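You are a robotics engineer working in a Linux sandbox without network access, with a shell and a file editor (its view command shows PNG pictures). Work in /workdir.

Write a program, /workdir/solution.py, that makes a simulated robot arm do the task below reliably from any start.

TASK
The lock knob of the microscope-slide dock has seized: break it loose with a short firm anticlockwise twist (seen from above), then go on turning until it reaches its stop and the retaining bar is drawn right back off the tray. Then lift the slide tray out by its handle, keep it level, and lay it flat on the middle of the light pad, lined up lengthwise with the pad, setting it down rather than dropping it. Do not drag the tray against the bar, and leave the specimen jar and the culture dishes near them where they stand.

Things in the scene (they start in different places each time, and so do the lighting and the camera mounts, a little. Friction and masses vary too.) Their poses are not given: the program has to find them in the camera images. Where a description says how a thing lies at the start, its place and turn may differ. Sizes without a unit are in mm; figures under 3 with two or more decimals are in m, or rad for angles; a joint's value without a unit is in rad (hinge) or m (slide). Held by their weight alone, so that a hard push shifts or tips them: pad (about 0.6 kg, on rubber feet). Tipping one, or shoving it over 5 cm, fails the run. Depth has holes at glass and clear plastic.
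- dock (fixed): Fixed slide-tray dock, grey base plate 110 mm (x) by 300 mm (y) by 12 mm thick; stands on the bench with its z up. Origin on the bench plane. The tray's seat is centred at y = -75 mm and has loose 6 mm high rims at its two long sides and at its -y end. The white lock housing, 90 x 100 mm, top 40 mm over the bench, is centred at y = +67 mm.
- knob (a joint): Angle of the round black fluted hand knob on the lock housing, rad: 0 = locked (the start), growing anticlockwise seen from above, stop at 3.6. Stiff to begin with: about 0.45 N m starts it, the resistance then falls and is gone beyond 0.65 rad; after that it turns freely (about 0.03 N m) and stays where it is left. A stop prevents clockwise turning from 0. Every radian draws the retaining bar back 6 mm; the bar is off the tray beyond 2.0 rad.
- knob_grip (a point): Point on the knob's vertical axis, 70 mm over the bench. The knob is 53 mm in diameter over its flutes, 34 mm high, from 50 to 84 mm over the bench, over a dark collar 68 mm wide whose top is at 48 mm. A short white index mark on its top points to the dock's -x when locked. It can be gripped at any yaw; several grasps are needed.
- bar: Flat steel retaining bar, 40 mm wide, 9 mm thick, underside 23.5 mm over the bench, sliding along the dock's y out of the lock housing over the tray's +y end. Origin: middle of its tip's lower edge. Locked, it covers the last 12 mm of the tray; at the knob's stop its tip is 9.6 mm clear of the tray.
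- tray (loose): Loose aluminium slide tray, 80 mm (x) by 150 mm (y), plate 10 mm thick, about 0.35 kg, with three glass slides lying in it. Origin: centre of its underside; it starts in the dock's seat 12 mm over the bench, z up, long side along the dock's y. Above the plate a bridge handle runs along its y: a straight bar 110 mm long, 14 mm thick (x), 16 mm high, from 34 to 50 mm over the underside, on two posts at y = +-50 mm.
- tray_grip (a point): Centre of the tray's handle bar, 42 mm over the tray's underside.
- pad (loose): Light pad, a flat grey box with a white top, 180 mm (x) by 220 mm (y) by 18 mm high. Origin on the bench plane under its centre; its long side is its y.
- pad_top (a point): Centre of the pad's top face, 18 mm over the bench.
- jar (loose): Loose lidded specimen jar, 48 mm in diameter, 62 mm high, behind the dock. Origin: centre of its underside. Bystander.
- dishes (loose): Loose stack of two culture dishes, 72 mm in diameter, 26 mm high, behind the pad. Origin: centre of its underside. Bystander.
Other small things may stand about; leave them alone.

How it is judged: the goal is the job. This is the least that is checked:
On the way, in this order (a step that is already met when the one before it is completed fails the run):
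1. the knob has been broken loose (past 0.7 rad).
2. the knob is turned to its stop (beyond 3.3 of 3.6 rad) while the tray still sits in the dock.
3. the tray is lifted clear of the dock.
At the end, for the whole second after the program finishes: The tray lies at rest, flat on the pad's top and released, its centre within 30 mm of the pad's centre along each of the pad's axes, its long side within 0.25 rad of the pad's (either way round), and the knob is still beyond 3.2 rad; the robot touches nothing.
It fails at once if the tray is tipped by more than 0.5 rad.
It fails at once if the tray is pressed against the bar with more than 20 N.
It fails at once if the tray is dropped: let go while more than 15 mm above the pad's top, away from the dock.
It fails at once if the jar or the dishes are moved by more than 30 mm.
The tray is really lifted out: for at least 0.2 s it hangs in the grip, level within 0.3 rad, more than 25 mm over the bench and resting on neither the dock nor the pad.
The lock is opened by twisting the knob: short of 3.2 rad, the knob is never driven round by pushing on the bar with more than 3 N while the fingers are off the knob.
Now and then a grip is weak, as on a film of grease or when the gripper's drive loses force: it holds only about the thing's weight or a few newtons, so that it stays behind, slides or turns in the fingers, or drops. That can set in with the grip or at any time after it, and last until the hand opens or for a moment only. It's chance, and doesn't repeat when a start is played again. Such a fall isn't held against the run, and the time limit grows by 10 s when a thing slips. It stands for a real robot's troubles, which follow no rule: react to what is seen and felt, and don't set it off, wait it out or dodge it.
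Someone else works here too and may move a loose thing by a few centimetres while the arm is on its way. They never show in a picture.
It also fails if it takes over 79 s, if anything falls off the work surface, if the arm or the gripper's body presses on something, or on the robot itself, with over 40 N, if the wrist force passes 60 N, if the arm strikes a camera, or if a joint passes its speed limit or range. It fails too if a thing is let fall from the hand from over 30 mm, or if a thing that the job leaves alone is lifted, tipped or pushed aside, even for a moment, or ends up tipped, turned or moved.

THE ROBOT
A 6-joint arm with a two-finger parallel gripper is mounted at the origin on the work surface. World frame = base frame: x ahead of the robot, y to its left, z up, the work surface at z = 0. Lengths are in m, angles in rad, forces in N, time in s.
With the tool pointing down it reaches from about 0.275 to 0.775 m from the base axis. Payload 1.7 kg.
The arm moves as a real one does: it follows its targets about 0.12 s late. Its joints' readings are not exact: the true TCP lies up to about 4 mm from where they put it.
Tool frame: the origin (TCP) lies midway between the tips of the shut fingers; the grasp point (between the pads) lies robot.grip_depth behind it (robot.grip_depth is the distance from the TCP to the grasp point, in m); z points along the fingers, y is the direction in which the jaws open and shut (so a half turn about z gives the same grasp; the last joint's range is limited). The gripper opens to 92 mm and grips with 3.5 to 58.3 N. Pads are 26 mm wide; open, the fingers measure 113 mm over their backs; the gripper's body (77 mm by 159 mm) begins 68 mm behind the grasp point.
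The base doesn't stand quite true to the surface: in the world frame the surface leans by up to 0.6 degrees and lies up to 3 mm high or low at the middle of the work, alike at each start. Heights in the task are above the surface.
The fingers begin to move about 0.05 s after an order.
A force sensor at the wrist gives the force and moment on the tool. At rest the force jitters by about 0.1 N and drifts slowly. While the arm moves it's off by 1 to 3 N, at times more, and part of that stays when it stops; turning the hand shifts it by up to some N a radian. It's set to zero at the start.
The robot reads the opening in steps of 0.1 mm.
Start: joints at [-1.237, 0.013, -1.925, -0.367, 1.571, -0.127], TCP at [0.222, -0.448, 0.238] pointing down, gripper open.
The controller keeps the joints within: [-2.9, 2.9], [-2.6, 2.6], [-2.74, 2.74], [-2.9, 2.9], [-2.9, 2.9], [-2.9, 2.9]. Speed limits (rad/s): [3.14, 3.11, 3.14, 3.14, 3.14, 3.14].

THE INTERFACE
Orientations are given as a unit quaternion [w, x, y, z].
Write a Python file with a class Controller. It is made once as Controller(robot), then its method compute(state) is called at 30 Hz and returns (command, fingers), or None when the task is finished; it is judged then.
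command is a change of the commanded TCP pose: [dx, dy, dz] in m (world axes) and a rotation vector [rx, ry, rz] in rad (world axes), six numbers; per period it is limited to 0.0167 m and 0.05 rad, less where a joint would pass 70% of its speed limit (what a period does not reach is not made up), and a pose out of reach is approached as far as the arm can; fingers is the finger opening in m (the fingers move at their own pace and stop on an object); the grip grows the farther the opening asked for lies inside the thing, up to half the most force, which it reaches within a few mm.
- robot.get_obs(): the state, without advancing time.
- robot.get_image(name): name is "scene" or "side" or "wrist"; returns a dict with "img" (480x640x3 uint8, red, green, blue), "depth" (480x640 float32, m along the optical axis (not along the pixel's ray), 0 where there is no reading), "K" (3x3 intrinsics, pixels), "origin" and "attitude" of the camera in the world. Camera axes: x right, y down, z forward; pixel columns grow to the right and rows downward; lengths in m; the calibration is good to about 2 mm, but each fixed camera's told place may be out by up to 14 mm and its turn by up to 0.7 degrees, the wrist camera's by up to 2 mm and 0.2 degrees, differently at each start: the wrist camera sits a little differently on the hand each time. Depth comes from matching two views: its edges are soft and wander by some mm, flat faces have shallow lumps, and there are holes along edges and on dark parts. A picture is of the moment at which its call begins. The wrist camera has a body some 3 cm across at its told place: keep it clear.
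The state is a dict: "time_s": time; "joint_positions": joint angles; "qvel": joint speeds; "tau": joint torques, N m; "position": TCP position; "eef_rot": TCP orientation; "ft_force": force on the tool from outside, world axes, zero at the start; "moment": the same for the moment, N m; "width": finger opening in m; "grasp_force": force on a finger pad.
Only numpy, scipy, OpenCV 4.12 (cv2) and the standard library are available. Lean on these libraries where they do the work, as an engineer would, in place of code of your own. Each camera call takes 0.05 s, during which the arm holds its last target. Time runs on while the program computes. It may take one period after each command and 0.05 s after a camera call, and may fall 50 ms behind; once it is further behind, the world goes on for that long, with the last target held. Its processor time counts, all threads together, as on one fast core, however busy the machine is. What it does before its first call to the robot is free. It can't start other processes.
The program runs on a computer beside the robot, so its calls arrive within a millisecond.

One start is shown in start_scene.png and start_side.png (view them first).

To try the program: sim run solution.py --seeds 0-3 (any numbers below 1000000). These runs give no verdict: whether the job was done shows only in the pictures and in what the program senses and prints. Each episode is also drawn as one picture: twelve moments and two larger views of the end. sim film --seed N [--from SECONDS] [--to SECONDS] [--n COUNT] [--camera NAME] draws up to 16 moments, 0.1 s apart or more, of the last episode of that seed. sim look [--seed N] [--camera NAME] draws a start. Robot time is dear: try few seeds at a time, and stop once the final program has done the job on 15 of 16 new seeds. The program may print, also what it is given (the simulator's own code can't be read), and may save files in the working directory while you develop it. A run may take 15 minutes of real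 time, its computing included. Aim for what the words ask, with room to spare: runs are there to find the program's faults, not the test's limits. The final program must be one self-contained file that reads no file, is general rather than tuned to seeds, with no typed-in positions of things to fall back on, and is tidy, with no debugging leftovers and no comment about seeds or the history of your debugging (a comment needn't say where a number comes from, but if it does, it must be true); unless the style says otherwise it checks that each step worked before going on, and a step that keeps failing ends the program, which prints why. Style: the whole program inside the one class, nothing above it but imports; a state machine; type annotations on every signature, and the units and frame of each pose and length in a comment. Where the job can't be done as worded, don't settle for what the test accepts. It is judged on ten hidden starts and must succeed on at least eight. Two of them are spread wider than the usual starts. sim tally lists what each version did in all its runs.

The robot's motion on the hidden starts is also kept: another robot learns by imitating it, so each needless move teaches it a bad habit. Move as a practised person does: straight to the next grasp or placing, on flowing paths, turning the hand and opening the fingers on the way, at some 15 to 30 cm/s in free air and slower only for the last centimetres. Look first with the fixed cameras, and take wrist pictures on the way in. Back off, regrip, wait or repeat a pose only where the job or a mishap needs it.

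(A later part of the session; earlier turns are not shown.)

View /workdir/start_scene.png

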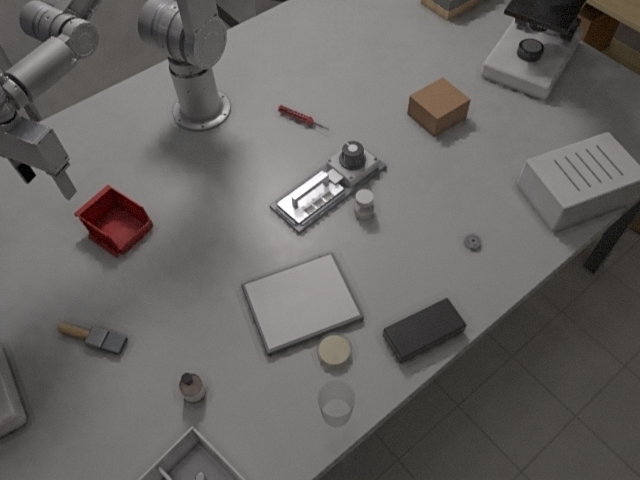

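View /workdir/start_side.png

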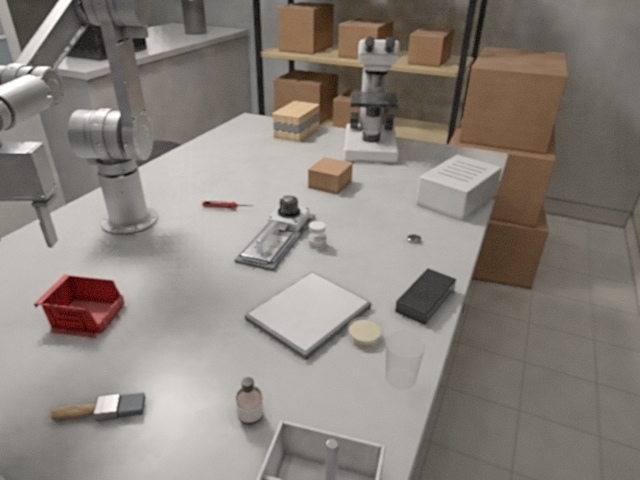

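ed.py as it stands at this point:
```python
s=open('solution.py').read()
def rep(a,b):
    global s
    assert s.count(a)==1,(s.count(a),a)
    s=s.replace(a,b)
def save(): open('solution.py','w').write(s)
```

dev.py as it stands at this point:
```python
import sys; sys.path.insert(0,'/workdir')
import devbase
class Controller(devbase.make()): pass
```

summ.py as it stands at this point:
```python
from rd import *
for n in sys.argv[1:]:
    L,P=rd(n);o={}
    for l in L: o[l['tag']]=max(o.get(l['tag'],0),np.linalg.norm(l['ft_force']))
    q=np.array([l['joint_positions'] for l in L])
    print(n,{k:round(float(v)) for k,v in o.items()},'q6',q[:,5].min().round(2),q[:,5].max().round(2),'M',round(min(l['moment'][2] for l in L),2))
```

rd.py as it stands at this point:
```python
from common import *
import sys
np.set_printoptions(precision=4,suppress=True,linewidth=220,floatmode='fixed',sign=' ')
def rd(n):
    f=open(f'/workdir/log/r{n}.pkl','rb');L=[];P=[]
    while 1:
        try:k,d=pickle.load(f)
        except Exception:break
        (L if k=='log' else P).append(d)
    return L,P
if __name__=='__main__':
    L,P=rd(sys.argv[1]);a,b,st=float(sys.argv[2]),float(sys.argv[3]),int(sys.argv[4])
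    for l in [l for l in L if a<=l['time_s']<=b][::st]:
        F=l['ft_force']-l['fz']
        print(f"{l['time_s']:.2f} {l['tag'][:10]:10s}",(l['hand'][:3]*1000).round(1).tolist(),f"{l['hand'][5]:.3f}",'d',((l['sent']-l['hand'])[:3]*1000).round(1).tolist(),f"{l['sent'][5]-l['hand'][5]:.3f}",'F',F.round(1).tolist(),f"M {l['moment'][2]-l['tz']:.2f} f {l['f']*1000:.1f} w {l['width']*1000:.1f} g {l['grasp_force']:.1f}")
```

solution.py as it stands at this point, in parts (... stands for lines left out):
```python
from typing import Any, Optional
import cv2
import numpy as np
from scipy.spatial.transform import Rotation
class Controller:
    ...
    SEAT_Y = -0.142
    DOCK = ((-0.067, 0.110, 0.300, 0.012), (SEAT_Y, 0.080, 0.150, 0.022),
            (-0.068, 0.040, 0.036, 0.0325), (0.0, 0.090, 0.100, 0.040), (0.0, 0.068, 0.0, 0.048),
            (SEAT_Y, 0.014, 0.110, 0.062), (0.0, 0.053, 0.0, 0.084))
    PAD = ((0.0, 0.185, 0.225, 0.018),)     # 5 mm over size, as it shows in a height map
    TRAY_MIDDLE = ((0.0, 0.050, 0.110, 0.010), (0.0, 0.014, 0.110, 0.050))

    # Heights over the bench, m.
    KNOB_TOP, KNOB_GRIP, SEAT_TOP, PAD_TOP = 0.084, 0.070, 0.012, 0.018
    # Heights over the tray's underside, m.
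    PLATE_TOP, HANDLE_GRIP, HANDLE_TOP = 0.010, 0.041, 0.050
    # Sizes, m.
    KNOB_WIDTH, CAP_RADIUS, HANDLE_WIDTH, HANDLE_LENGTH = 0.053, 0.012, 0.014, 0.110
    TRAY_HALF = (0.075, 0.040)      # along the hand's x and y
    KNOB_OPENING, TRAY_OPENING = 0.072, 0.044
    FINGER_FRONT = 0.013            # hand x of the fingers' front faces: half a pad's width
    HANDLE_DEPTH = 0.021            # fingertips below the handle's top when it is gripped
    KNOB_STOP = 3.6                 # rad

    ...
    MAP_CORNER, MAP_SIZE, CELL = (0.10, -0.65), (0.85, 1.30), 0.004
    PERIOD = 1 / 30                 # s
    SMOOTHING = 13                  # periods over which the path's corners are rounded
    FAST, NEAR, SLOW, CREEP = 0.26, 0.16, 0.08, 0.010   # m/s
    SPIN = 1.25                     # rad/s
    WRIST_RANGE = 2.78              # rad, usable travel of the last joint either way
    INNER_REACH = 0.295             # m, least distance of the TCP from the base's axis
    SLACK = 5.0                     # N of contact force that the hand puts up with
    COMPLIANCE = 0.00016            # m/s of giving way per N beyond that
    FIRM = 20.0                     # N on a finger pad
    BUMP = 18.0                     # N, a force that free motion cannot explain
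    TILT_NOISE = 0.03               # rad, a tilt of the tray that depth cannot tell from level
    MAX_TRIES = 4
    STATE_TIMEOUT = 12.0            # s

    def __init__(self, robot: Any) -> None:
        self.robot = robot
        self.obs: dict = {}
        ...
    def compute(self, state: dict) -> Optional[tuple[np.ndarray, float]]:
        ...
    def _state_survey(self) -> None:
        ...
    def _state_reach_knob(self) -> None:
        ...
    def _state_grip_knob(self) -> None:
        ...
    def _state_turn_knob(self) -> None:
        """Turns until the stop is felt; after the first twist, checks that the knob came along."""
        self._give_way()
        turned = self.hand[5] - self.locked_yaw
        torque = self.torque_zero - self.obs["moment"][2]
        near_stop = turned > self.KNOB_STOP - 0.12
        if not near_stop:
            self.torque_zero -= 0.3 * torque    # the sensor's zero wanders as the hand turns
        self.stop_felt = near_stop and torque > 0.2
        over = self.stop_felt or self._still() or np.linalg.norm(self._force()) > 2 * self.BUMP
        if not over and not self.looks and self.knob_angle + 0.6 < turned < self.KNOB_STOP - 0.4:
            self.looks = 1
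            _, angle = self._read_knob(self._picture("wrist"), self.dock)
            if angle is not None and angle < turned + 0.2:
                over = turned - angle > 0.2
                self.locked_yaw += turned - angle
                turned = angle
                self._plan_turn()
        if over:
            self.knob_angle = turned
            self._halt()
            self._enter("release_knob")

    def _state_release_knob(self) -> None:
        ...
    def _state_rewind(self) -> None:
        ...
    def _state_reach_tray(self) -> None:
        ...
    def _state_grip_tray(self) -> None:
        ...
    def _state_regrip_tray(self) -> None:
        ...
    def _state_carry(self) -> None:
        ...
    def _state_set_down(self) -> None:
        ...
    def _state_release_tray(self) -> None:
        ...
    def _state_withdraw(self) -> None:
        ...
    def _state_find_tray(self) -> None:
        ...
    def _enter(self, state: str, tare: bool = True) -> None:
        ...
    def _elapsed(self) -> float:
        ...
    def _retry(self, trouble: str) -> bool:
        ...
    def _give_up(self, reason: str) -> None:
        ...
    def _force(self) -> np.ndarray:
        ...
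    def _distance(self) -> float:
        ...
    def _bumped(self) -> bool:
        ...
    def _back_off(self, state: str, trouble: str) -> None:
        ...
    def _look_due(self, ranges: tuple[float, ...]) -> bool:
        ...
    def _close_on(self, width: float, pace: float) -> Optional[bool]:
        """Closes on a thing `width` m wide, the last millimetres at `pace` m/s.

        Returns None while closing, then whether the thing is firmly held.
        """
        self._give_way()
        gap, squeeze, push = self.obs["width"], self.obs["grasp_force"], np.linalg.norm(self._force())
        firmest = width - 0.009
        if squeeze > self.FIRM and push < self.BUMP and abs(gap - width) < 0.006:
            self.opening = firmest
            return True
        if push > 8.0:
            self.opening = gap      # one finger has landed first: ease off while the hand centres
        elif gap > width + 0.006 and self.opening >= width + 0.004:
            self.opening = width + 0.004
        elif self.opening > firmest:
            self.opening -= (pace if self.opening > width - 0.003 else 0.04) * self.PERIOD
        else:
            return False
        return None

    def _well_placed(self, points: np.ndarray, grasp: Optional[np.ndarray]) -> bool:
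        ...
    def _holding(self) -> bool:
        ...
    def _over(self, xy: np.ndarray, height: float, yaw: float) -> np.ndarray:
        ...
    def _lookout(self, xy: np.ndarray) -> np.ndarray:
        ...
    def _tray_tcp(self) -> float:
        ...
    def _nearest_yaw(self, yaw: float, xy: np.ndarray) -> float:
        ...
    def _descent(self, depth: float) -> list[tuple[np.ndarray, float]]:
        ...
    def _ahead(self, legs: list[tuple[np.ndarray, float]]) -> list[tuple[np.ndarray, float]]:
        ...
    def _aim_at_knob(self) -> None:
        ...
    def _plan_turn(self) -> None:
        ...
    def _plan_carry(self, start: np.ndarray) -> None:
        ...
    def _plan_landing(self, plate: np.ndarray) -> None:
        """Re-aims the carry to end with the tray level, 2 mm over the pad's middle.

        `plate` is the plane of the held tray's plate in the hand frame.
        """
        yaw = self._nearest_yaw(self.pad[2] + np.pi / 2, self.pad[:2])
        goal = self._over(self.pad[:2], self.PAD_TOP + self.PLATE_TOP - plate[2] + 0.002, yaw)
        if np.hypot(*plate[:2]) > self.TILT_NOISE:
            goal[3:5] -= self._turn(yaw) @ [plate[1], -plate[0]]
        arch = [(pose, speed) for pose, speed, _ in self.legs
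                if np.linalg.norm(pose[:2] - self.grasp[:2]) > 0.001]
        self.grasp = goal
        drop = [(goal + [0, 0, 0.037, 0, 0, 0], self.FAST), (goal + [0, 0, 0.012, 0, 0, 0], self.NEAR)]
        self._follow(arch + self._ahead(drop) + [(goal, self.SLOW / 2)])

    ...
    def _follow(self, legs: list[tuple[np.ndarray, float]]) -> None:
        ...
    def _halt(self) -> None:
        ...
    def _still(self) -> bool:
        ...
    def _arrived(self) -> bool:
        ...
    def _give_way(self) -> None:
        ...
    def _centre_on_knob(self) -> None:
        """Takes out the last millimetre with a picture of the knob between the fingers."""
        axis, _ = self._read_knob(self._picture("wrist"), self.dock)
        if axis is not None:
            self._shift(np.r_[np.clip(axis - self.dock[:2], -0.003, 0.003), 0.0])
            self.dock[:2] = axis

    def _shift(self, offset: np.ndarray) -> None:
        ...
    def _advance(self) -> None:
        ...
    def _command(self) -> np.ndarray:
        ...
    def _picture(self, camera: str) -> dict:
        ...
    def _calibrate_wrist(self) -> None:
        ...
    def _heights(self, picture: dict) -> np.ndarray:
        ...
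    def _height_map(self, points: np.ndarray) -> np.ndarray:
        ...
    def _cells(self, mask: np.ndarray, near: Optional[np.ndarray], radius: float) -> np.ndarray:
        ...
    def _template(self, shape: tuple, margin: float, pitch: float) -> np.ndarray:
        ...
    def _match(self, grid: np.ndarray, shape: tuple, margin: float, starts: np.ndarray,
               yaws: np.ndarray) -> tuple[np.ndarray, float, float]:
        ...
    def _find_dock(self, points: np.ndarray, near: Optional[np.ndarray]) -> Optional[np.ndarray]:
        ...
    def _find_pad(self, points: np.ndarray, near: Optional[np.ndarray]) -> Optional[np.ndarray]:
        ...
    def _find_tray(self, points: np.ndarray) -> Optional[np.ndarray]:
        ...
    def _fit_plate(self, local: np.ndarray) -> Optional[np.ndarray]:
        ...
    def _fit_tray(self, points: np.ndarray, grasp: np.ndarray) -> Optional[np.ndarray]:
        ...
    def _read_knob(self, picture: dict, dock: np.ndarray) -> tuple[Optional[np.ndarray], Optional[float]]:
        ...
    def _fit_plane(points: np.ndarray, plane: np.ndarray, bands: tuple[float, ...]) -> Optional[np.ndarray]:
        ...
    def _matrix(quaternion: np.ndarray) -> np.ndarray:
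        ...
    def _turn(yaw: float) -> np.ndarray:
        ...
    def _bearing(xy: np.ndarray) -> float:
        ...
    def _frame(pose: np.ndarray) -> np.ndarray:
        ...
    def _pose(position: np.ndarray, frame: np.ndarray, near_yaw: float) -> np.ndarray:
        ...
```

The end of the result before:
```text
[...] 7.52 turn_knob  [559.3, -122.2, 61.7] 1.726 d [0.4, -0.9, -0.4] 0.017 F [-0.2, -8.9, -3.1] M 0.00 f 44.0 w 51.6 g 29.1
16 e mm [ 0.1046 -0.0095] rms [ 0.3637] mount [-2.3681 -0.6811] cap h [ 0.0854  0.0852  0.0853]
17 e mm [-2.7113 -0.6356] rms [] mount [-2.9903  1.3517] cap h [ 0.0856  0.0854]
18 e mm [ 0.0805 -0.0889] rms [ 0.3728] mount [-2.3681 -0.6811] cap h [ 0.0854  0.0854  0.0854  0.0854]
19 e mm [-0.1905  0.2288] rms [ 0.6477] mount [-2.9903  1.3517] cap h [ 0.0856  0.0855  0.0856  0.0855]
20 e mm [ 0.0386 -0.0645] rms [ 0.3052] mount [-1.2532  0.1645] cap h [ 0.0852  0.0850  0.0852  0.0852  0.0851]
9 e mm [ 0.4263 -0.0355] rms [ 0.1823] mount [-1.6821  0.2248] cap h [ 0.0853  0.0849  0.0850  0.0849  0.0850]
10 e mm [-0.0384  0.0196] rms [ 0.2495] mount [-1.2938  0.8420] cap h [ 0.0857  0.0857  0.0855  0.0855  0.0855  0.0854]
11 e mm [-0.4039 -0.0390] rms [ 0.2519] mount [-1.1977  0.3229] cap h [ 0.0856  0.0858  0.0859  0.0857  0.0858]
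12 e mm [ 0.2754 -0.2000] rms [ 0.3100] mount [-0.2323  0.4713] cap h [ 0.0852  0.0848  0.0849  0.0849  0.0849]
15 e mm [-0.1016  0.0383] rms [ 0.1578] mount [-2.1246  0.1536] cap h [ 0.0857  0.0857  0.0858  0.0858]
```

```bash
cd /workdir; python3 - <<'E'
from ed import *
rep("if squeeze > self.FIRM and push < self.BUMP and abs","if squeeze > self.FIRM and push < 25.0 and abs")
rep('''        if push > 8.0:
            self.opening = gap      # one finger has landed first: ease off while the hand centres
''','''        if push > 12.0 and gap > width + 0.001:
            self.opening = gap      # one finger has landed first: ease off while the hand centres
''')
rep('''            self.opening -= (pace if self.opening > width - 0.003 else 0.04) * self.PERIOD
        else:
''','''            self.opening -= (pace if self.opening > width - 0.003 else 0.04) * self.PERIOD
        elif push < 25.0:
''')
rep("    KNOB_WIDTH, CAP_RADIUS, HANDLE_WIDTH, HANDLE_LENGTH = 0.053, 0.012, 0.014, 0.110","""    KNOB_WIDTH, HANDLE_WIDTH = 0.052, 0.014     # between the gripping fingers
    CAP_RADIUS, HANDLE_LENGTH = 0.012, 0.110""")
rep('''        over = self.stop_felt or''','''        if turned > 0.8 and self.opening < self.KNOB_WIDTH - 0.005:
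            self.opening = self.obs["width"]    # a light grip turns the loose knob without side load
        over = self.stop_felt or''')
save()
E
sim run dev.py --seeds 212,210,7 | grep -E 'seed|peaks|knob|log|again' | cut -c1-110; python3 summ.py 21 22 23; for n in 21 22 23; do python3 rd.py $n 3.3 8.2 6 | cut -c1-140; echo; done
```

```text
seed 212: ran (16.5 s)
  peaks (forces smoothed over 0.04 s; joint_speed as a share of its limit): {'wrist_N': 35.13, 'joint_speed': 
    log 21
    0.00 reach_knob [ 0.2223 -0.4475  0.2379  0.0012  0.0004 -1.1101]
       1.83 knob None None hand -1.7
       2.32 knob [ 0.5606 -0.1204] 0.015 hand -1.857
       3.07 knob [ 0.559  -0.1208] 0.015 hand -1.875
    3.07 grip_knob [ 0.559  -0.1208  0.0611 -0.0119 -0.0034 -1.8748]
    4.12 turn_knob [ 0.5604 -0.1212  0.0598 -0.0119 -0.0034 -1.8746]
       5.12 knob [ 0.559  -0.1208] 0.626 hand 0.622
    7.83 release_knob [ 0.5593 -0.1223  0.0594 -0.0119 -0.0034  1.7301]
       7.97 knob None 3.61 hand 3.608
seed 210: ran (16.07 s)
  peaks (forces smoothed over 0.04 s; joint_speed as a share of its limit): {'wrist_N': 12.7, 'joint_speed': 0
    log 22
    0.00 reach_knob [ 0.2223 -0.4475  0.2379  0.0012  0.0004 -1.1101]
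       1.80 knob None -0.253 hand -1.751
       2.28 knob [ 0.5682 -0.1492] 0.001 hand -1.926
       3.00 knob [ 0.5674 -0.1488] 0.018 hand -1.945
    3.00 grip_knob [ 0.5674 -0.1488  0.0607 -0.0177 -0.0024 -1.9448]
    3.68 turn_knob [ 0.5675 -0.1488  0.0606 -0.0177 -0.0024 -1.9446]
       4.68 knob [ 0.5674 -0.1492] 0.629 hand 0.619
    7.57 release_knob [ 0.5683 -0.1496  0.0596 -0.0177 -0.0024  1.6738]
       7.70 knob [ 0.5678 -0.1488] 3.631 hand 3.626
seed 7: ran (16.33 s)
  peaks (forces smoothed over 0.04 s; joint_speed as a share of its limit): {'wrist_N': 23.02, 'joint_speed': 
    log 23
    0.00 reach_knob [ 0.2223 -0.4475  0.2379  0.0012  0.0004 -1.1102]
       1.63 knob [ 0.4148 -0.0858] 0.016 hand -1.93
       2.12 knob [ 0.4152 -0.0856] 0.002 hand -2.183
       2.87 knob [ 0.4152 -0.0856] 0.002 hand -2.212
    2.87 grip_knob [ 0.4152 -0.0856  0.0607 -0.0135 -0.0029 -2.2108]
    3.55 turn_knob [ 0.4152 -0.0856  0.0608 -0.0135 -0.0029 -2.2106]
       4.55 knob [ 0.4148 -0.0852] 0.665 hand 0.619
    7.67 release_knob [ 0.415  -0.0873  0.0616 -0.0135 -0.0029  1.4038]
       7.80 knob [ 0.4148 -0.0852] 3.58 hand 3.66
seed 7 drawn, picture: /workdir/pics/film_61_7.png
seed 210 drawn, picture: /workdir/pics/film_61_210.png
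seed 212 drawn, picture: /workdir/pics/film_61_212.png
21 {'reach_knob': 3, 'grip_knob': 32, 'turn_knob': 35, 'release_knob': 7, 'reach_tray': 4, 'grip_tray': 3, 'carry': 6, 'set_down': 5, 'release_tray': 18, 'withdraw': 3, 'done': 2} q6 -2.27 1.56 M -0.66
22 {'reach_knob': 3, 'grip_knob': 13, 'turn_knob': 13, 'release_knob': 13, 'reach_tray': 3, 'grip_tray': 2, 'carry': 5, 'set_down': 3, 'release_tray': 12, 'withdraw': 2, 'done': 2} q6 -2.21 1.59 M -0.6
23 {'reach_knob': 4, 'grip_knob': 9, 'turn_knob': 24, 'release_knob': 12, 'reach_tray': 4, 'grip_tray': 3, 'carry': 7, 'set_down': 6, 'release_tray': 10, 'withdraw': 4, 'done': 3} q6 -2.07 1.86 M -0.6
3.32 grip_knob  [558.8, -120.2, 60.1] -1.875 d [0.2, -0.6, 1.0] -0.000 F [-0.0, 0.1, -0.6] M 0.00 f 55.2 w 56.7 g 0.0
3.52 grip_knob  [558.6, -120.1, 59.9] -1.875 d [0.4, -0.7, 1.2] -0.000 F [0.3, 0.2, -0.3] M 0.00 f 52.8 w 54.1 g 0.0
3.72 grip_knob  [559.0, -120.2, 60.4] -1.874 d [0.3, -0.7, 0.5] -0.001 F [20.8, -6.1, -17.2] M 0.04 f 50.4 w 51.9 g 10.5
3.92 grip_knob  [559.0, -120.2, 60.4] -1.874 d [0.8, -0.9, -0.1] -0.001 F [22.1, -6.9, -21.0] M 0.05 f 46.1 w 51.6 g 29.0
4.12 turn_knob  [559.1, -120.2, 60.4] -1.874 d [1.3, -1.0, -0.6] -0.000 F [14.9, -4.6, -17.2] M 0.03 f 43.0 w 51.6 g 29.0
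4.32 turn_knob  [559.2, -120.2, 60.3] -1.868 d [1.3, -1.0, -0.7] 0.041 F [4.3, -1.8, -6.5] M -0.02 f 43.0 w 51.6 g 29.0
4.52 turn_knob  [559.2, -120.3, 60.2] -1.785 d [1.3, -1.0, -0.7] 0.121 F [-6.4, 1.9, 1.2] M -0.19 f 43.0 w 51.6 g 29.0
4.72 turn_knob  [559.1, -120.3, 60.2] -1.618 d [1.1, -0.9, -0.5] 0.133 F [-18.8, 5.6, 10.8] M 0.07 f 43.0 w 51.6 g 28.9
4.92 turn_knob  [559.0, -120.4, 60.1] -1.437 d [0.6, -0.6, 0.0] 0.133 F [-26.3, 6.1, 21.7] M 0.13 f 43.0 w 51.6 g 29.0
5.12 turn_knob  [558.7, -120.4, 60.2] -1.252 d [0.3, -0.5, 0.4] 0.152 F [-14.0, 1.1, 11.3] M 0.09 f 43.0 w 51.6 g 29.0
5.37 turn_knob  [558.5, -120.5, 60.3] -1.031 d [0.3, -0.4, 0.5] 0.176 F [-8.8, -1.6, 5.7] M -0.02 f 51.6 w 51.6 g 29.0
5.57 turn_knob  [558.4, -120.6, 60.4] -0.789 d [0.2, -0.4, 0.5] 0.184 F [-9.0, -3.3, 3.5] M 0.01 f 51.6 w 51.9 g 10.0
5.77 turn_knob  [558.2, -120.8, 60.4] -0.540 d [0.3, -0.2, 0.5] 0.185 F [-7.9, -3.5, 2.3] M 0.00 f 51.6 w 51.9 g 9.9
5.97 turn_knob  [558.2, -121.0, 60.4] -0.290 d [0.3, -0.0, 0.5] 0.185 F [-7.0, -5.5, 2.1] M 0.00 f 51.6 w 51.9 g 9.9
6.17 turn_knob  [558.1, -121.3, 60.5] -0.040 d [0.2, 0.2, 0.5] 0.185 F [-5.9, -5.2, -0.7] M 0.00 f 51.6 w 51.9 g 9.9
6.37 turn_knob  [558.1, -121.5, 60.5] 0.210 d [0.1, 0.4, 0.4] 0.185 F [-4.5, -5.6, -2.2] M 0.00 f 51.6 w 51.9 g 9.9
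6.57 turn_knob  [558.2, -121.7, 60.6] 0.459 d [0.1, 0.5, 0.3] 0.185 F [-0.0, -7.6, -5.1] M 0.00 f 51.6 w 51.9 g 9.9
6.77 turn_knob  [558.3, -121.9, 60.7] 0.709 d [0.0, 0.5, 0.1] 0.185 F [2.8, -7.5, -7.6] M -0.00 f 51.6 w 51.9 g 10.0
6.97 turn_knob  [558.4, -122.0, 60.8] 0.959 d [0.0, 0.5, -0.2] 0.185 F [8.1, -9.9, -8.9] M -0.00 f 51.6 w 51.9 g 10.3
7.17 turn_knob  [558.5, -122.1, 60.9] 1.209 d [0.1, 0.3, -0.5] 0.185 F [11.5, -11.4, -13.1] M 0.01 f 51.6 w 51.9 g 10.8
7.37 turn_knob  [558.7, -122.0, 61.0] 1.458 d [0.3, -0.1, -1.0] 0.162 F [13.2, -8.6, -16.0] M 0.00 f 51.6 w 51.9 g 10.9
7.57 turn_knob  [558.9, -121.9, 61.0] 1.645 d [0.4, -0.4, -1.4] 0.056 F [7.8, -6.8, -12.6] M 0.01 f 51.6 w 51.9 g 10.1
7.77 turn_knob  [559.0, -121.9, 60.9] 1.707 d [0.3, -0.4, -1.5] 0.019 F [1.7, -4.5, -6.6] M 0.01 f 51.6 w 51.9 g 9.8
7.97 reach_tray [559.6, -121.4, 61.3] 1.729 d [-0.2, -0.9, -1.8] 0.001 F [0.0, 0.0, 0.0] M 0.00 f 72.0 w 57.7 g 0.0

3.32 grip_knob  [567.1, -149.0, 60.3] -1.945 d [0.3, 0.2, 0.4] -0.000 F [0.6, -0.3, 0.9] M 0.01 f 54.4 w 55.8 g 0.0
3.52 grip_knob  [567.2, -149.0, 60.3] -1.945 d [0.2, 0.2, 0.4] 0.000 F [0.6, -0.3, 1.0] M 0.01 f 52.0 w 53.3 g 0.0
3.72 turn_knob  [567.4, -149.1, 60.5] -1.945 d [0.1, 0.2, 0.1] 0.001 F [9.7, -3.7, -6.6] M 0.03 f 43.0 w 51.6 g 29.1
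3.92 turn_knob  [567.4, -149.1, 60.5] -1.935 d [0.3, 0.2, -0.0] 0.060 F [9.5, -4.1, -6.8] M -0.02 f 43.0 w 51.6 g 29.1
4.12 turn_knob  [567.4, -149.1, 60.5] -1.834 d [0.5, 0.1, -0.1] 0.129 F [9.1, -2.8, -6.6] M -0.12 f 43.0 w 51.6 g 29.1
4.32 turn_knob  [567.4, -149.1, 60.5] -1.662 d [0.6, 0.1, -0.2] 0.137 F [5.9, -2.4, -3.8] M 0.09 f 43.0 w 51.6 g 29.1
4.52 turn_knob  [567.3, -149.1, 60.5] -1.481 d [0.7, 0.1, -0.2] 0.137 F [4.7, -3.9, -3.5] M 0.13 f 43.0 w 51.6 g 29.1
4.77 turn_knob  [567.4, -149.1, 60.5] -1.255 d [0.7, 0.0, -0.3] 0.124 F [6.1, -3.2, -6.5] M -0.14 f 43.0 w 51.6 g 29.1
4.97 turn_knob  [567.4, -149.1, 60.5] -1.067 d [0.8, -0.0, -0.4] 0.183 F [6.3, -3.0, -6.8] M -0.01 f 51.6 w 51.6 g 29.1
5.17 turn_knob  [567.4, -149.1, 60.5] -0.822 d [0.8, -0.1, -0.5] 0.188 F [4.3, -3.4, -7.1] M 0.00 f 51.6 w 51.9 g 9.7
5.37 turn_knob  [567.4, -149.1, 60.5] -0.572 d [0.9, -0.1, -0.7] 0.188 F [3.8, -3.0, -8.3] M 0.01 f 51.6 w 51.9 g 9.8
5.57 turn_knob  [567.5, -149.2, 60.5] -0.322 d [0.9, -0.1, -0.7] 0.188 F [0.3, -2.1, -3.9] M -0.01 f 51.6 w 51.9 g 9.8
5.77 turn_knob  [567.5, -149.2, 60.5] -0.071 d [0.9, -0.1, -0.7] 0.188 F [0.9, -3.0, -3.2] M 0.01 f 51.6 w 51.9 g 9.8
5.97 turn_knob  [567.5, -149.2, 60.5] 0.179 d [0.9, -0.1, -0.7] 0.188 F [0.3, -3.9, -5.1] M -0.01 f 51.6 w 51.9 g 9.8
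6.17 turn_knob  [567.5, -149.2, 60.5] 0.429 d [0.9, -0.1, -0.8] 0.188 F [1.0, -3.8, -5.5] M 0.01 f 51.6 w 51.9 g 9.9
6.37 turn_knob  [567.5, -149.2, 60.5] 0.679 d [0.9, -0.1, -0.8] 0.187 F [2.9, -5.3, -5.6] M 0.01 f 51.6 w 51.9 g 9.9
6.57 turn_knob  [567.5, -149.2, 60.5] 0.929 d [0.9, -0.2, -0.9] 0.187 F [3.2, -5.8, -5.7] M -0.00 f 51.6 w 51.9 g 9.9
6.77 turn_knob  [567.5, -149.2, 60.5] 1.179 d [0.9, -0.3, -0.9] 0.187 F [1.1, -6.0, -3.6] M -0.00 f 51.6 w 51.9 g 9.8
6.97 turn_knob  [567.6, -149.2, 60.5] 1.424 d [0.9, -0.3, -1.0] 0.147 F [0.4, -5.7, -3.8] M -0.00 f 51.6 w 51.9 g 9.7
7.17 turn_knob  [567.6, -149.2, 60.5] 1.586 d [0.9, -0.3, -1.0] 0.044 F [-0.2, -4.3, -2.2] M 0.01 f 51.6 w 51.9 g 9.7
7.37 turn_knob  [567.7, -149.2, 60.4] 1.634 d [0.7, -0.4, -0.9] 0.020 F [-7.9, -3.9, 3.7] M -0.02 f 51.6 w 51.9 g 9.6
7.57 release_kn [567.7, -149.2, 60.4] 1.659 d [0.7, -0.4, -0.8] 0.015 F [0.0, 0.0, 0.0] M 0.00 f 51.6 w 51.9 g 9.6
7.82 reach_tray [568.6, -148.7, 60.9] 1.674 d [-0.3, -0.9, -0.6] -0.000 F [0.3, -0.3, 0.1] M 0.02 f 72.0 w 70.6 g 0.0
8.02 reach_tray [567.6, -148.3, 60.4] 1.675 d [0.5, -1.0, 15.8] -0.001 F [1.0, -0.5, 0.2] M 0.01 f 72.0 w 71.9 g 0.0

3.32 grip_knob  [415.5, -86.1, 61.7] -2.211 d [-0.3, 0.5, -1.0] 0.000 F [-0.2, -0.2, 0.5] M -0.01 f 52.8 w 54.1 g 0.0
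3.52 grip_knob  [415.1, -85.7, 61.2] -2.211 d [0.1, 0.1, -0.4] -0.000 F [-5.5, 1.6, 8.2] M 0.01 f 50.4 w 51.9 g 8.6
3.72 turn_knob  [415.1, -85.7, 61.2] -2.210 d [0.0, 0.1, -0.3] 0.030 F [-6.3, 1.4, 8.1] M -0.05 f 43.0 w 51.6 g 29.1
3.92 turn_knob  [415.0, -85.7, 61.2] -2.147 d [-0.1, 0.1, -0.1] 0.116 F [-6.4, 1.7, 9.3] M -0.28 f 43.0 w 51.6 g 29.1
4.12 turn_knob  [414.9, -85.6, 61.1] -1.987 d [-0.1, 0.1, 0.2] 0.136 F [-9.5, 1.9, 15.0] M 0.04 f 43.0 w 51.6 g 29.1
4.32 turn_knob  [414.8, -85.6, 61.1] -1.807 d [-0.3, 0.2, 0.7] 0.136 F [-11.5, 3.1, 21.8] M 0.12 f 43.0 w 51.6 g 29.2
4.52 turn_knob  [414.7, -85.6, 61.2] -1.624 d [-0.2, 0.2, 0.8] 0.149 F [-2.8, -1.2, 6.5] M 0.09 f 43.0 w 51.6 g 29.2
4.77 turn_knob  [414.7, -85.6, 61.2] -1.407 d [-0.2, 0.2, 0.8] 0.174 F [-2.4, -0.1, 5.0] M -0.04 f 51.6 w 51.6 g 29.1
4.97 turn_knob  [414.6, -85.6, 61.2] -1.170 d [-0.2, 0.2, 0.9] 0.187 F [-2.8, -1.6, 6.9] M -0.01 f 51.6 w 51.9 g 9.7
5.17 turn_knob  [414.5, -85.6, 61.2] -0.920 d [-0.1, 0.2, 0.9] 0.187 F [-1.7, -4.1, 3.3] M 0.00 f 51.6 w 51.9 g 9.7
5.37 turn_knob  [414.4, -85.7, 61.2] -0.670 d [-0.0, 0.3, 0.9] 0.187 F [-2.0, -4.5, 4.3] M 0.00 f 51.6 w 51.9 g 9.8
5.57 turn_knob  [414.4, -85.8, 61.2] -0.420 d [0.0, 0.3, 1.0] 0.187 F [-2.2, -4.2, 2.9] M 0.00 f 51.6 w 51.9 g 9.8
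5.77 turn_knob  [414.3, -85.9, 61.2] -0.170 d [0.0, 0.4, 1.0] 0.187 F [-3.5, -6.4, 3.1] M -0.00 f 51.6 w 51.9 g 9.9
5.97 turn_knob  [414.3, -86.0, 61.2] 0.080 d [-0.0, 0.3, 1.0] 0.187 F [-1.8, -8.7, 0.2] M 0.00 f 51.6 w 51.9 g 10.0
6.17 turn_knob  [414.3, -86.1, 61.3] 0.331 d [-0.0, 0.3, 0.9] 0.186 F [1.5, -9.7, -1.0] M 0.00 f 51.6 w 51.9 g 10.1
6.37 turn_knob  [414.3, -86.1, 61.3] 0.581 d [0.0, 0.2, 0.9] 0.186 F [3.3, -11.7, -1.3] M 0.01 f 51.6 w 51.9 g 10.2
6.57 turn_knob  [414.4, -86.1, 61.4] 0.832 d [0.0, -0.1, 0.8] 0.185 F [4.7, -13.0, -1.2] M -0.00 f 51.6 w 51.9 g 10.3
6.77 turn_knob  [414.5, -86.2, 61.4] 1.081 d [0.1, -0.3, 0.7] 0.162 F [6.0, -12.4, -3.0] M 0.01 f 51.6 w 51.9 g 10.2
6.97 turn_knob  [414.5, -86.2, 61.4] 1.268 d [0.2, -0.5, 0.6] 0.056 F [6.1, -10.7, -4.9] M 0.02 f 51.6 w 51.9 g 10.1
7.17 turn_knob  [414.6, -86.2, 61.4] 1.329 d [0.2, -0.7, 0.5] 0.019 F [6.2, -9.9, -6.4] M 0.02 f 51.6 w 51.9 g 10.1
7.37 turn_knob  [414.6, -86.2, 61.4] 1.356 d [0.3, -0.9, 0.4] 0.016 F [5.7, -8.7, -6.5] M 0.01 f 51.6 w 51.9 g 10.0
7.57 turn_knob  [414.6, -86.3, 61.4] 1.380 d [0.4, -1.0, 0.2] 0.016 F [5.0, -8.5, -6.4] M 0.01 f 51.6 w 51.9 g 10.0
7.77 release_kn [414.6, -86.1, 61.4] 1.401 d [0.4, -1.2, 0.2] 0.002 F [-7.1, 9.0, 7.5] M 0.48 f 72.0 w 52.9 g 0.0
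8.02 reach_tray [414.1, -85.5, 60.7] 1.406 d [1.0, -1.6, 6.4] -0.003 F [-0.5, -1.1, -0.3] M -0.00 f 72.0 w 71.8 g 0.0
```

```bash
cd /workdir; python3 - <<'E'
from ed import *
rep('''            self._shift(np.r_[np.clip(axis - self.dock[:2], -0.003, 0.003), 0.0])
''','''            # The arm overshoots so small a step, so only most of it is asked for.
            self._shift(np.r_[0.7 * np.clip(axis - self.dock[:2], -0.003, 0.003), 0.0])
''')
rep("np.linalg.norm(self._force()) > 2 * self.BUMP","np.linalg.norm(self._force()) > self.JAM")
rep('''    TILT_NOISE''','''    STRAIN, JAM = 25.0, 42.0        # N at the wrist: too much to begin a move with, or to go on
    TILT_NOISE''') if 0 else None
rep('''    TILT_NOISE = ''','''    STRAIN, JAM = 25.0, 42.0        # N at the wrist: too much to begin a move with, or to go on
    TILT_NOISE = ''')
import ed
ed.s=ed.s.replace("push < 25.0","push < self.STRAIN")
save()
E
sim run solution.py --seeds 300-307 | grep -v drawn
```

```text
seed 300: ran (16.53 s)
  peaks (forces smoothed over 0.04 s; joint_speed as a share of its limit): {'wrist_N': 12.0, 'joint_speed': 0.4}
seed 301: ran (16.1 s)
  peaks (forces smoothed over 0.04 s; joint_speed as a share of its limit): {'wrist_N': 24.65, 'joint_speed': 0.39}
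seed 302: ran (16.27 s)
  peaks (forces smoothed over 0.04 s; joint_speed as a share of its limit): {'wrist_N': 11.66, 'joint_speed': 0.39}
seed 303: ran (16.37 s)
  peaks (forces smoothed over 0.04 s; joint_speed as a share of its limit): {'wrist_N': 16.11, 'joint_speed': 0.4}
seed 304: ran (16.1 s)
  peaks (forces smoothed over 0.04 s; joint_speed as a share of its limit): {'wrist_N': 10.16, 'joint_speed': 0.39}
seed 305: ran (16.27 s)
  peaks (forces smoothed over 0.04 s; joint_speed as a share of its limit): {'wrist_N': 24.42, 'joint_speed': 0.39}
seed 306: ran (16.83 s)
  peaks (forces smoothed over 0.04 s; joint_speed as a share of its limit): {'wrist_N': 11.36, 'joint_speed': 0.39}
seed 307: ran (16.33 s)
  peaks (forces smoothed over 0.04 s; joint_speed as a share of its limit): {'wrist_N': 13.9, 'joint_speed': 0.39}
8 run
```

```bash
cd /workdir; sim run solution.py --seeds 308-315 | grep -v drawn; python3 - <<'E'
import cv2,glob,numpy as np
F=sorted(glob.glob('/workdir/pics/film_*_3[01]?.png'),key=lambda f:f[-7:]);print(len(F))
I=[cv2.resize(cv2.imread(f)[675:],None,fx=.54,fy=.54) for f in F];I+=[I[0]*0]*2
cv2.imwrite('/workdir/pics/v.png',np.vstack([np.hstack(I[i:i+3]) for i in range(0,18,3)]))
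E
sim tally | tail -3; python3 - <<'E'
import ast
t=ast.parse(open('/workdir/solution.py').read())
print([type(n).__name__ for n in t.body])
print([f.name for f in ast.walk(t) if isinstance(f,ast.FunctionDef) and (f.returns is None or any(a.annotation is None and a.arg!='self' for a in f.args.args))])
E
grep -n -i -E 'seed|debug|open\(|pickle' solution.py; awk 'length>120' solution.py
```

View /workdir/pics/v.png

```text
seed 308: ran (16.03 s)
  peaks (forces smoothed over 0.04 s; joint_speed as a share of its limit): {'wrist_N': 18.38, 'joint_speed': 0.4}
seed 309: ran (16.73 s)
  peaks (forces smoothed over 0.04 s; joint_speed as a share of its limit): {'wrist_N': 15.62, 'joint_speed': 0.39}
seed 310: ran (17.77 s)
  peaks (forces smoothed over 0.04 s; joint_speed as a share of its limit): {'wrist_N': 15.45, 'joint_speed': 0.39}
seed 311: ran (16.98 s)
  peaks (forces smoothed over 0.04 s; joint_speed as a share of its limit): {'wrist_N': 19.19, 'joint_speed': 0.39}
seed 312: ran (17.92 s)
  peaks (forces smoothed over 0.04 s; joint_speed as a share of its limit): {'wrist_N': 15.79, 'joint_speed': 0.39}
seed 313: ran (15.95 s)
  peaks (forces smoothed over 0.04 s; joint_speed as a share of its limit): {'wrist_N': 13.11, 'joint_speed': 0.39}
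seed 314: ran (16.57 s)
  peaks (forces smoothed over 0.04 s; joint_speed as a share of its limit): {'wrist_N': 14.21, 'joint_speed': 0.4}
seed 315: ran (16.22 s)
  peaks (forces smoothed over 0.04 s; joint_speed as a share of its limit): {'wrist_N': 18.27, 'joint_speed': 0.39}
8 run
16
version 8, solution.py: 8 runs, on seeds 100-107; peak wrist force 24 N, highest fall 0 mm, largest shift of a thing to be left alone 0 mm
version 9, solution.py: 16 runs, on seeds 200-215; peak wrist force 56 N, highest fall 0 mm, largest shift of a thing to be left alone 0 mm
version 10, solution.py as it stands: 16 runs, on seeds 300-315; peak wrist force 25 N, highest fall 0 mm, largest shift of a thing to be left alone 0 mm
['ImportFrom', 'Import', 'Import', 'ImportFrom', 'ClassDef']
[]
```

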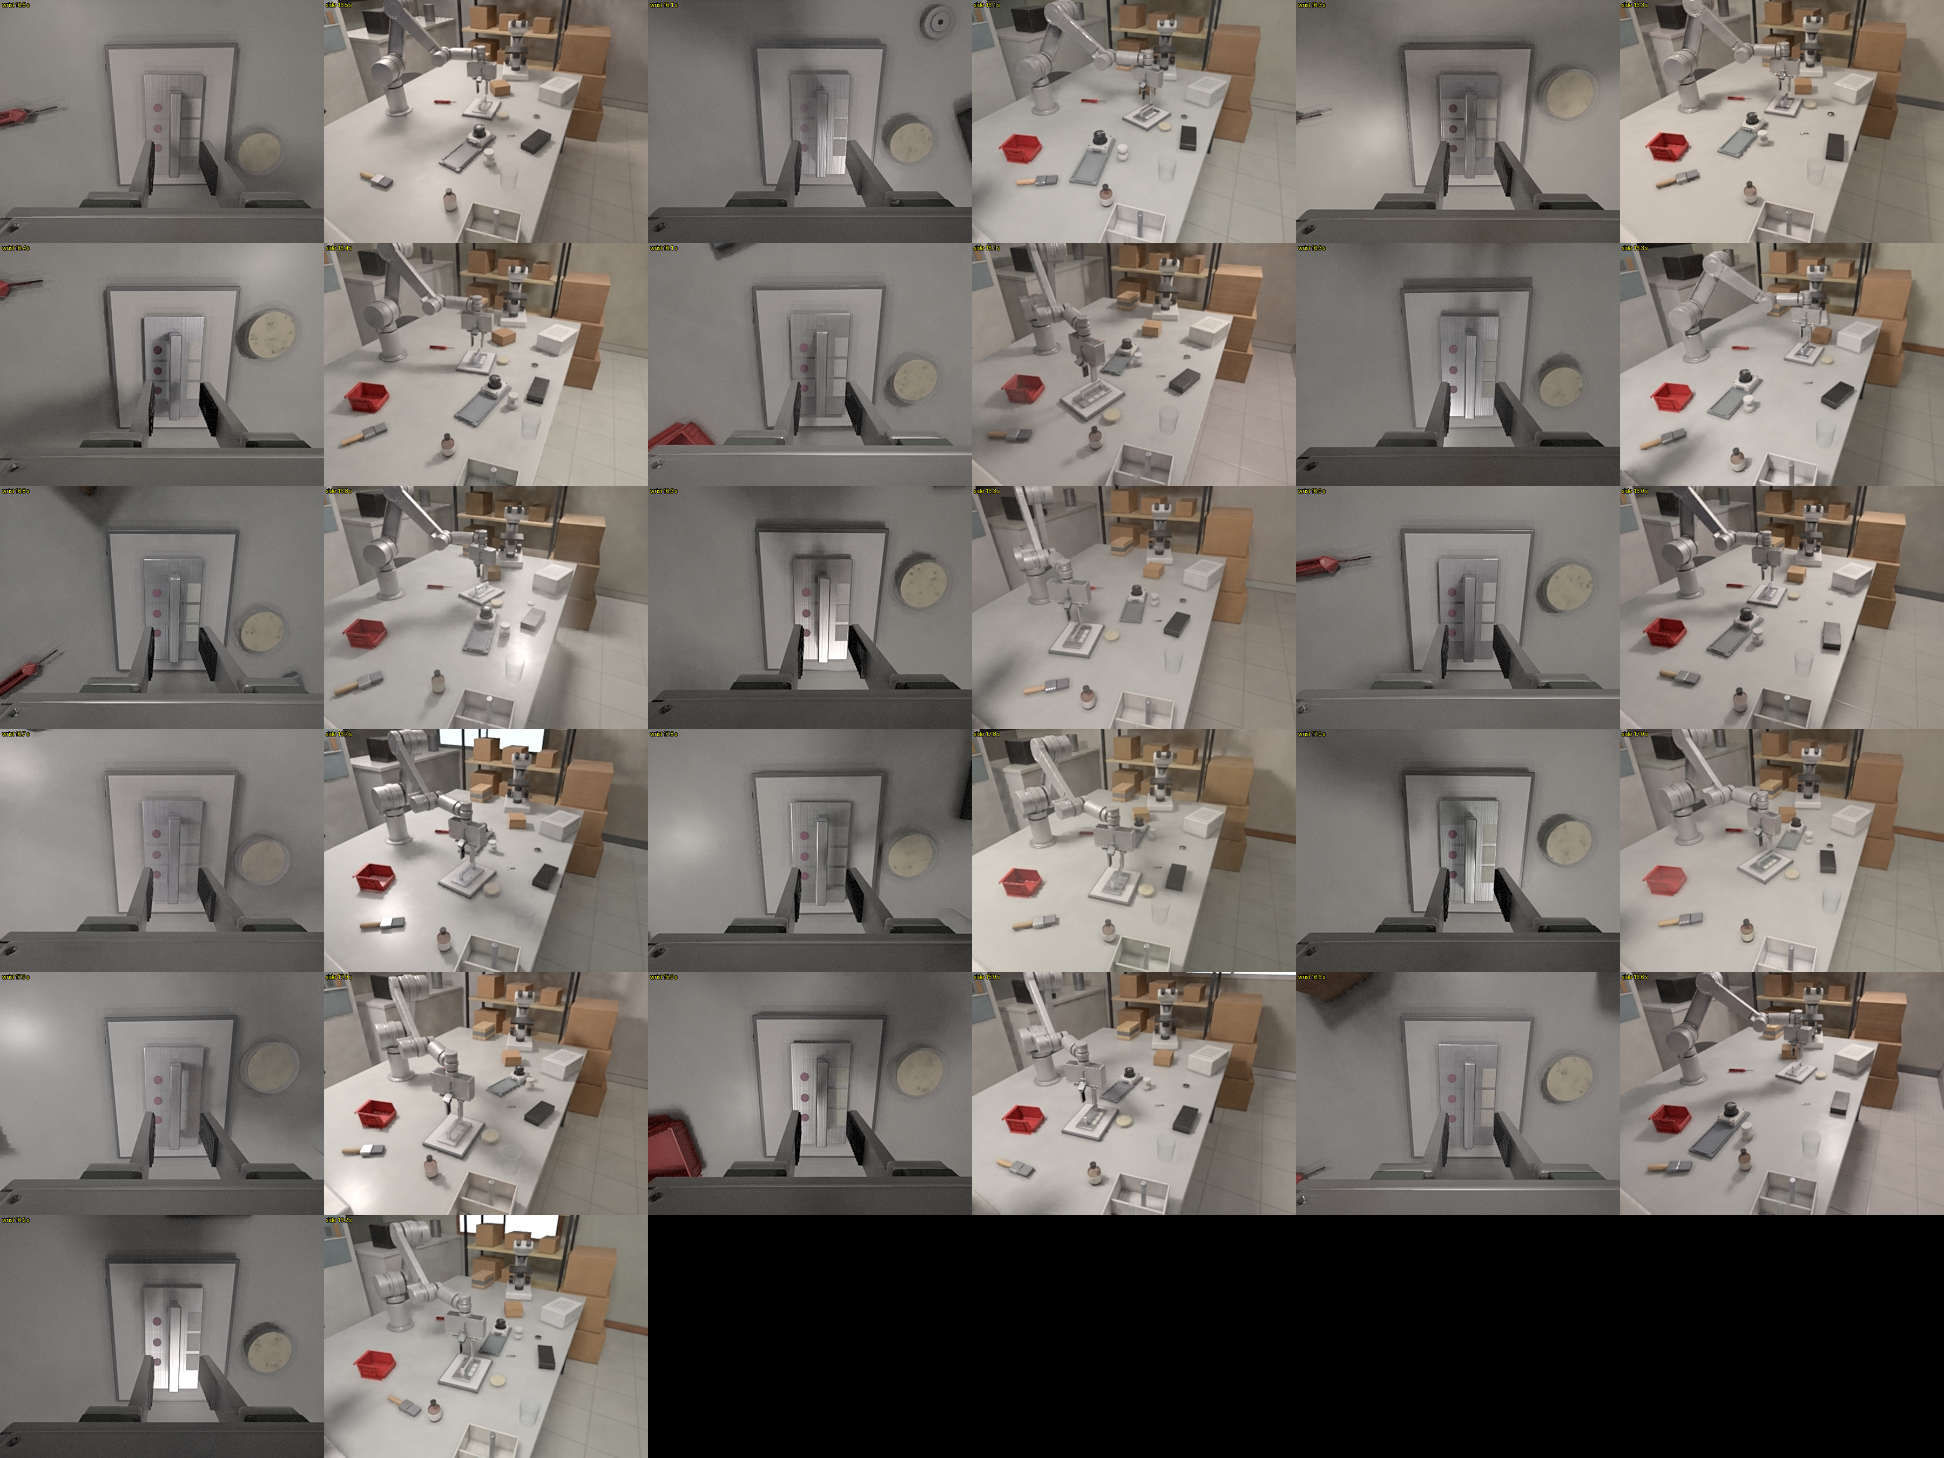

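```bash
cd /workdir; rm -rf log data __pycache__; mkdir -p dev; for f in *.py; do [ $f = solution.py ] || mv $f dev/; done; ls; sim tally | tail -1
```

```text
dev
pics
solution.py
start_scene.png
start_side.png
version 10, solution.py as it stands: 16 runs, on seeds 300-315; peak wrist force 25 N, highest fall 0 mm, largest shift of a thing to be left alone 0 mm
```

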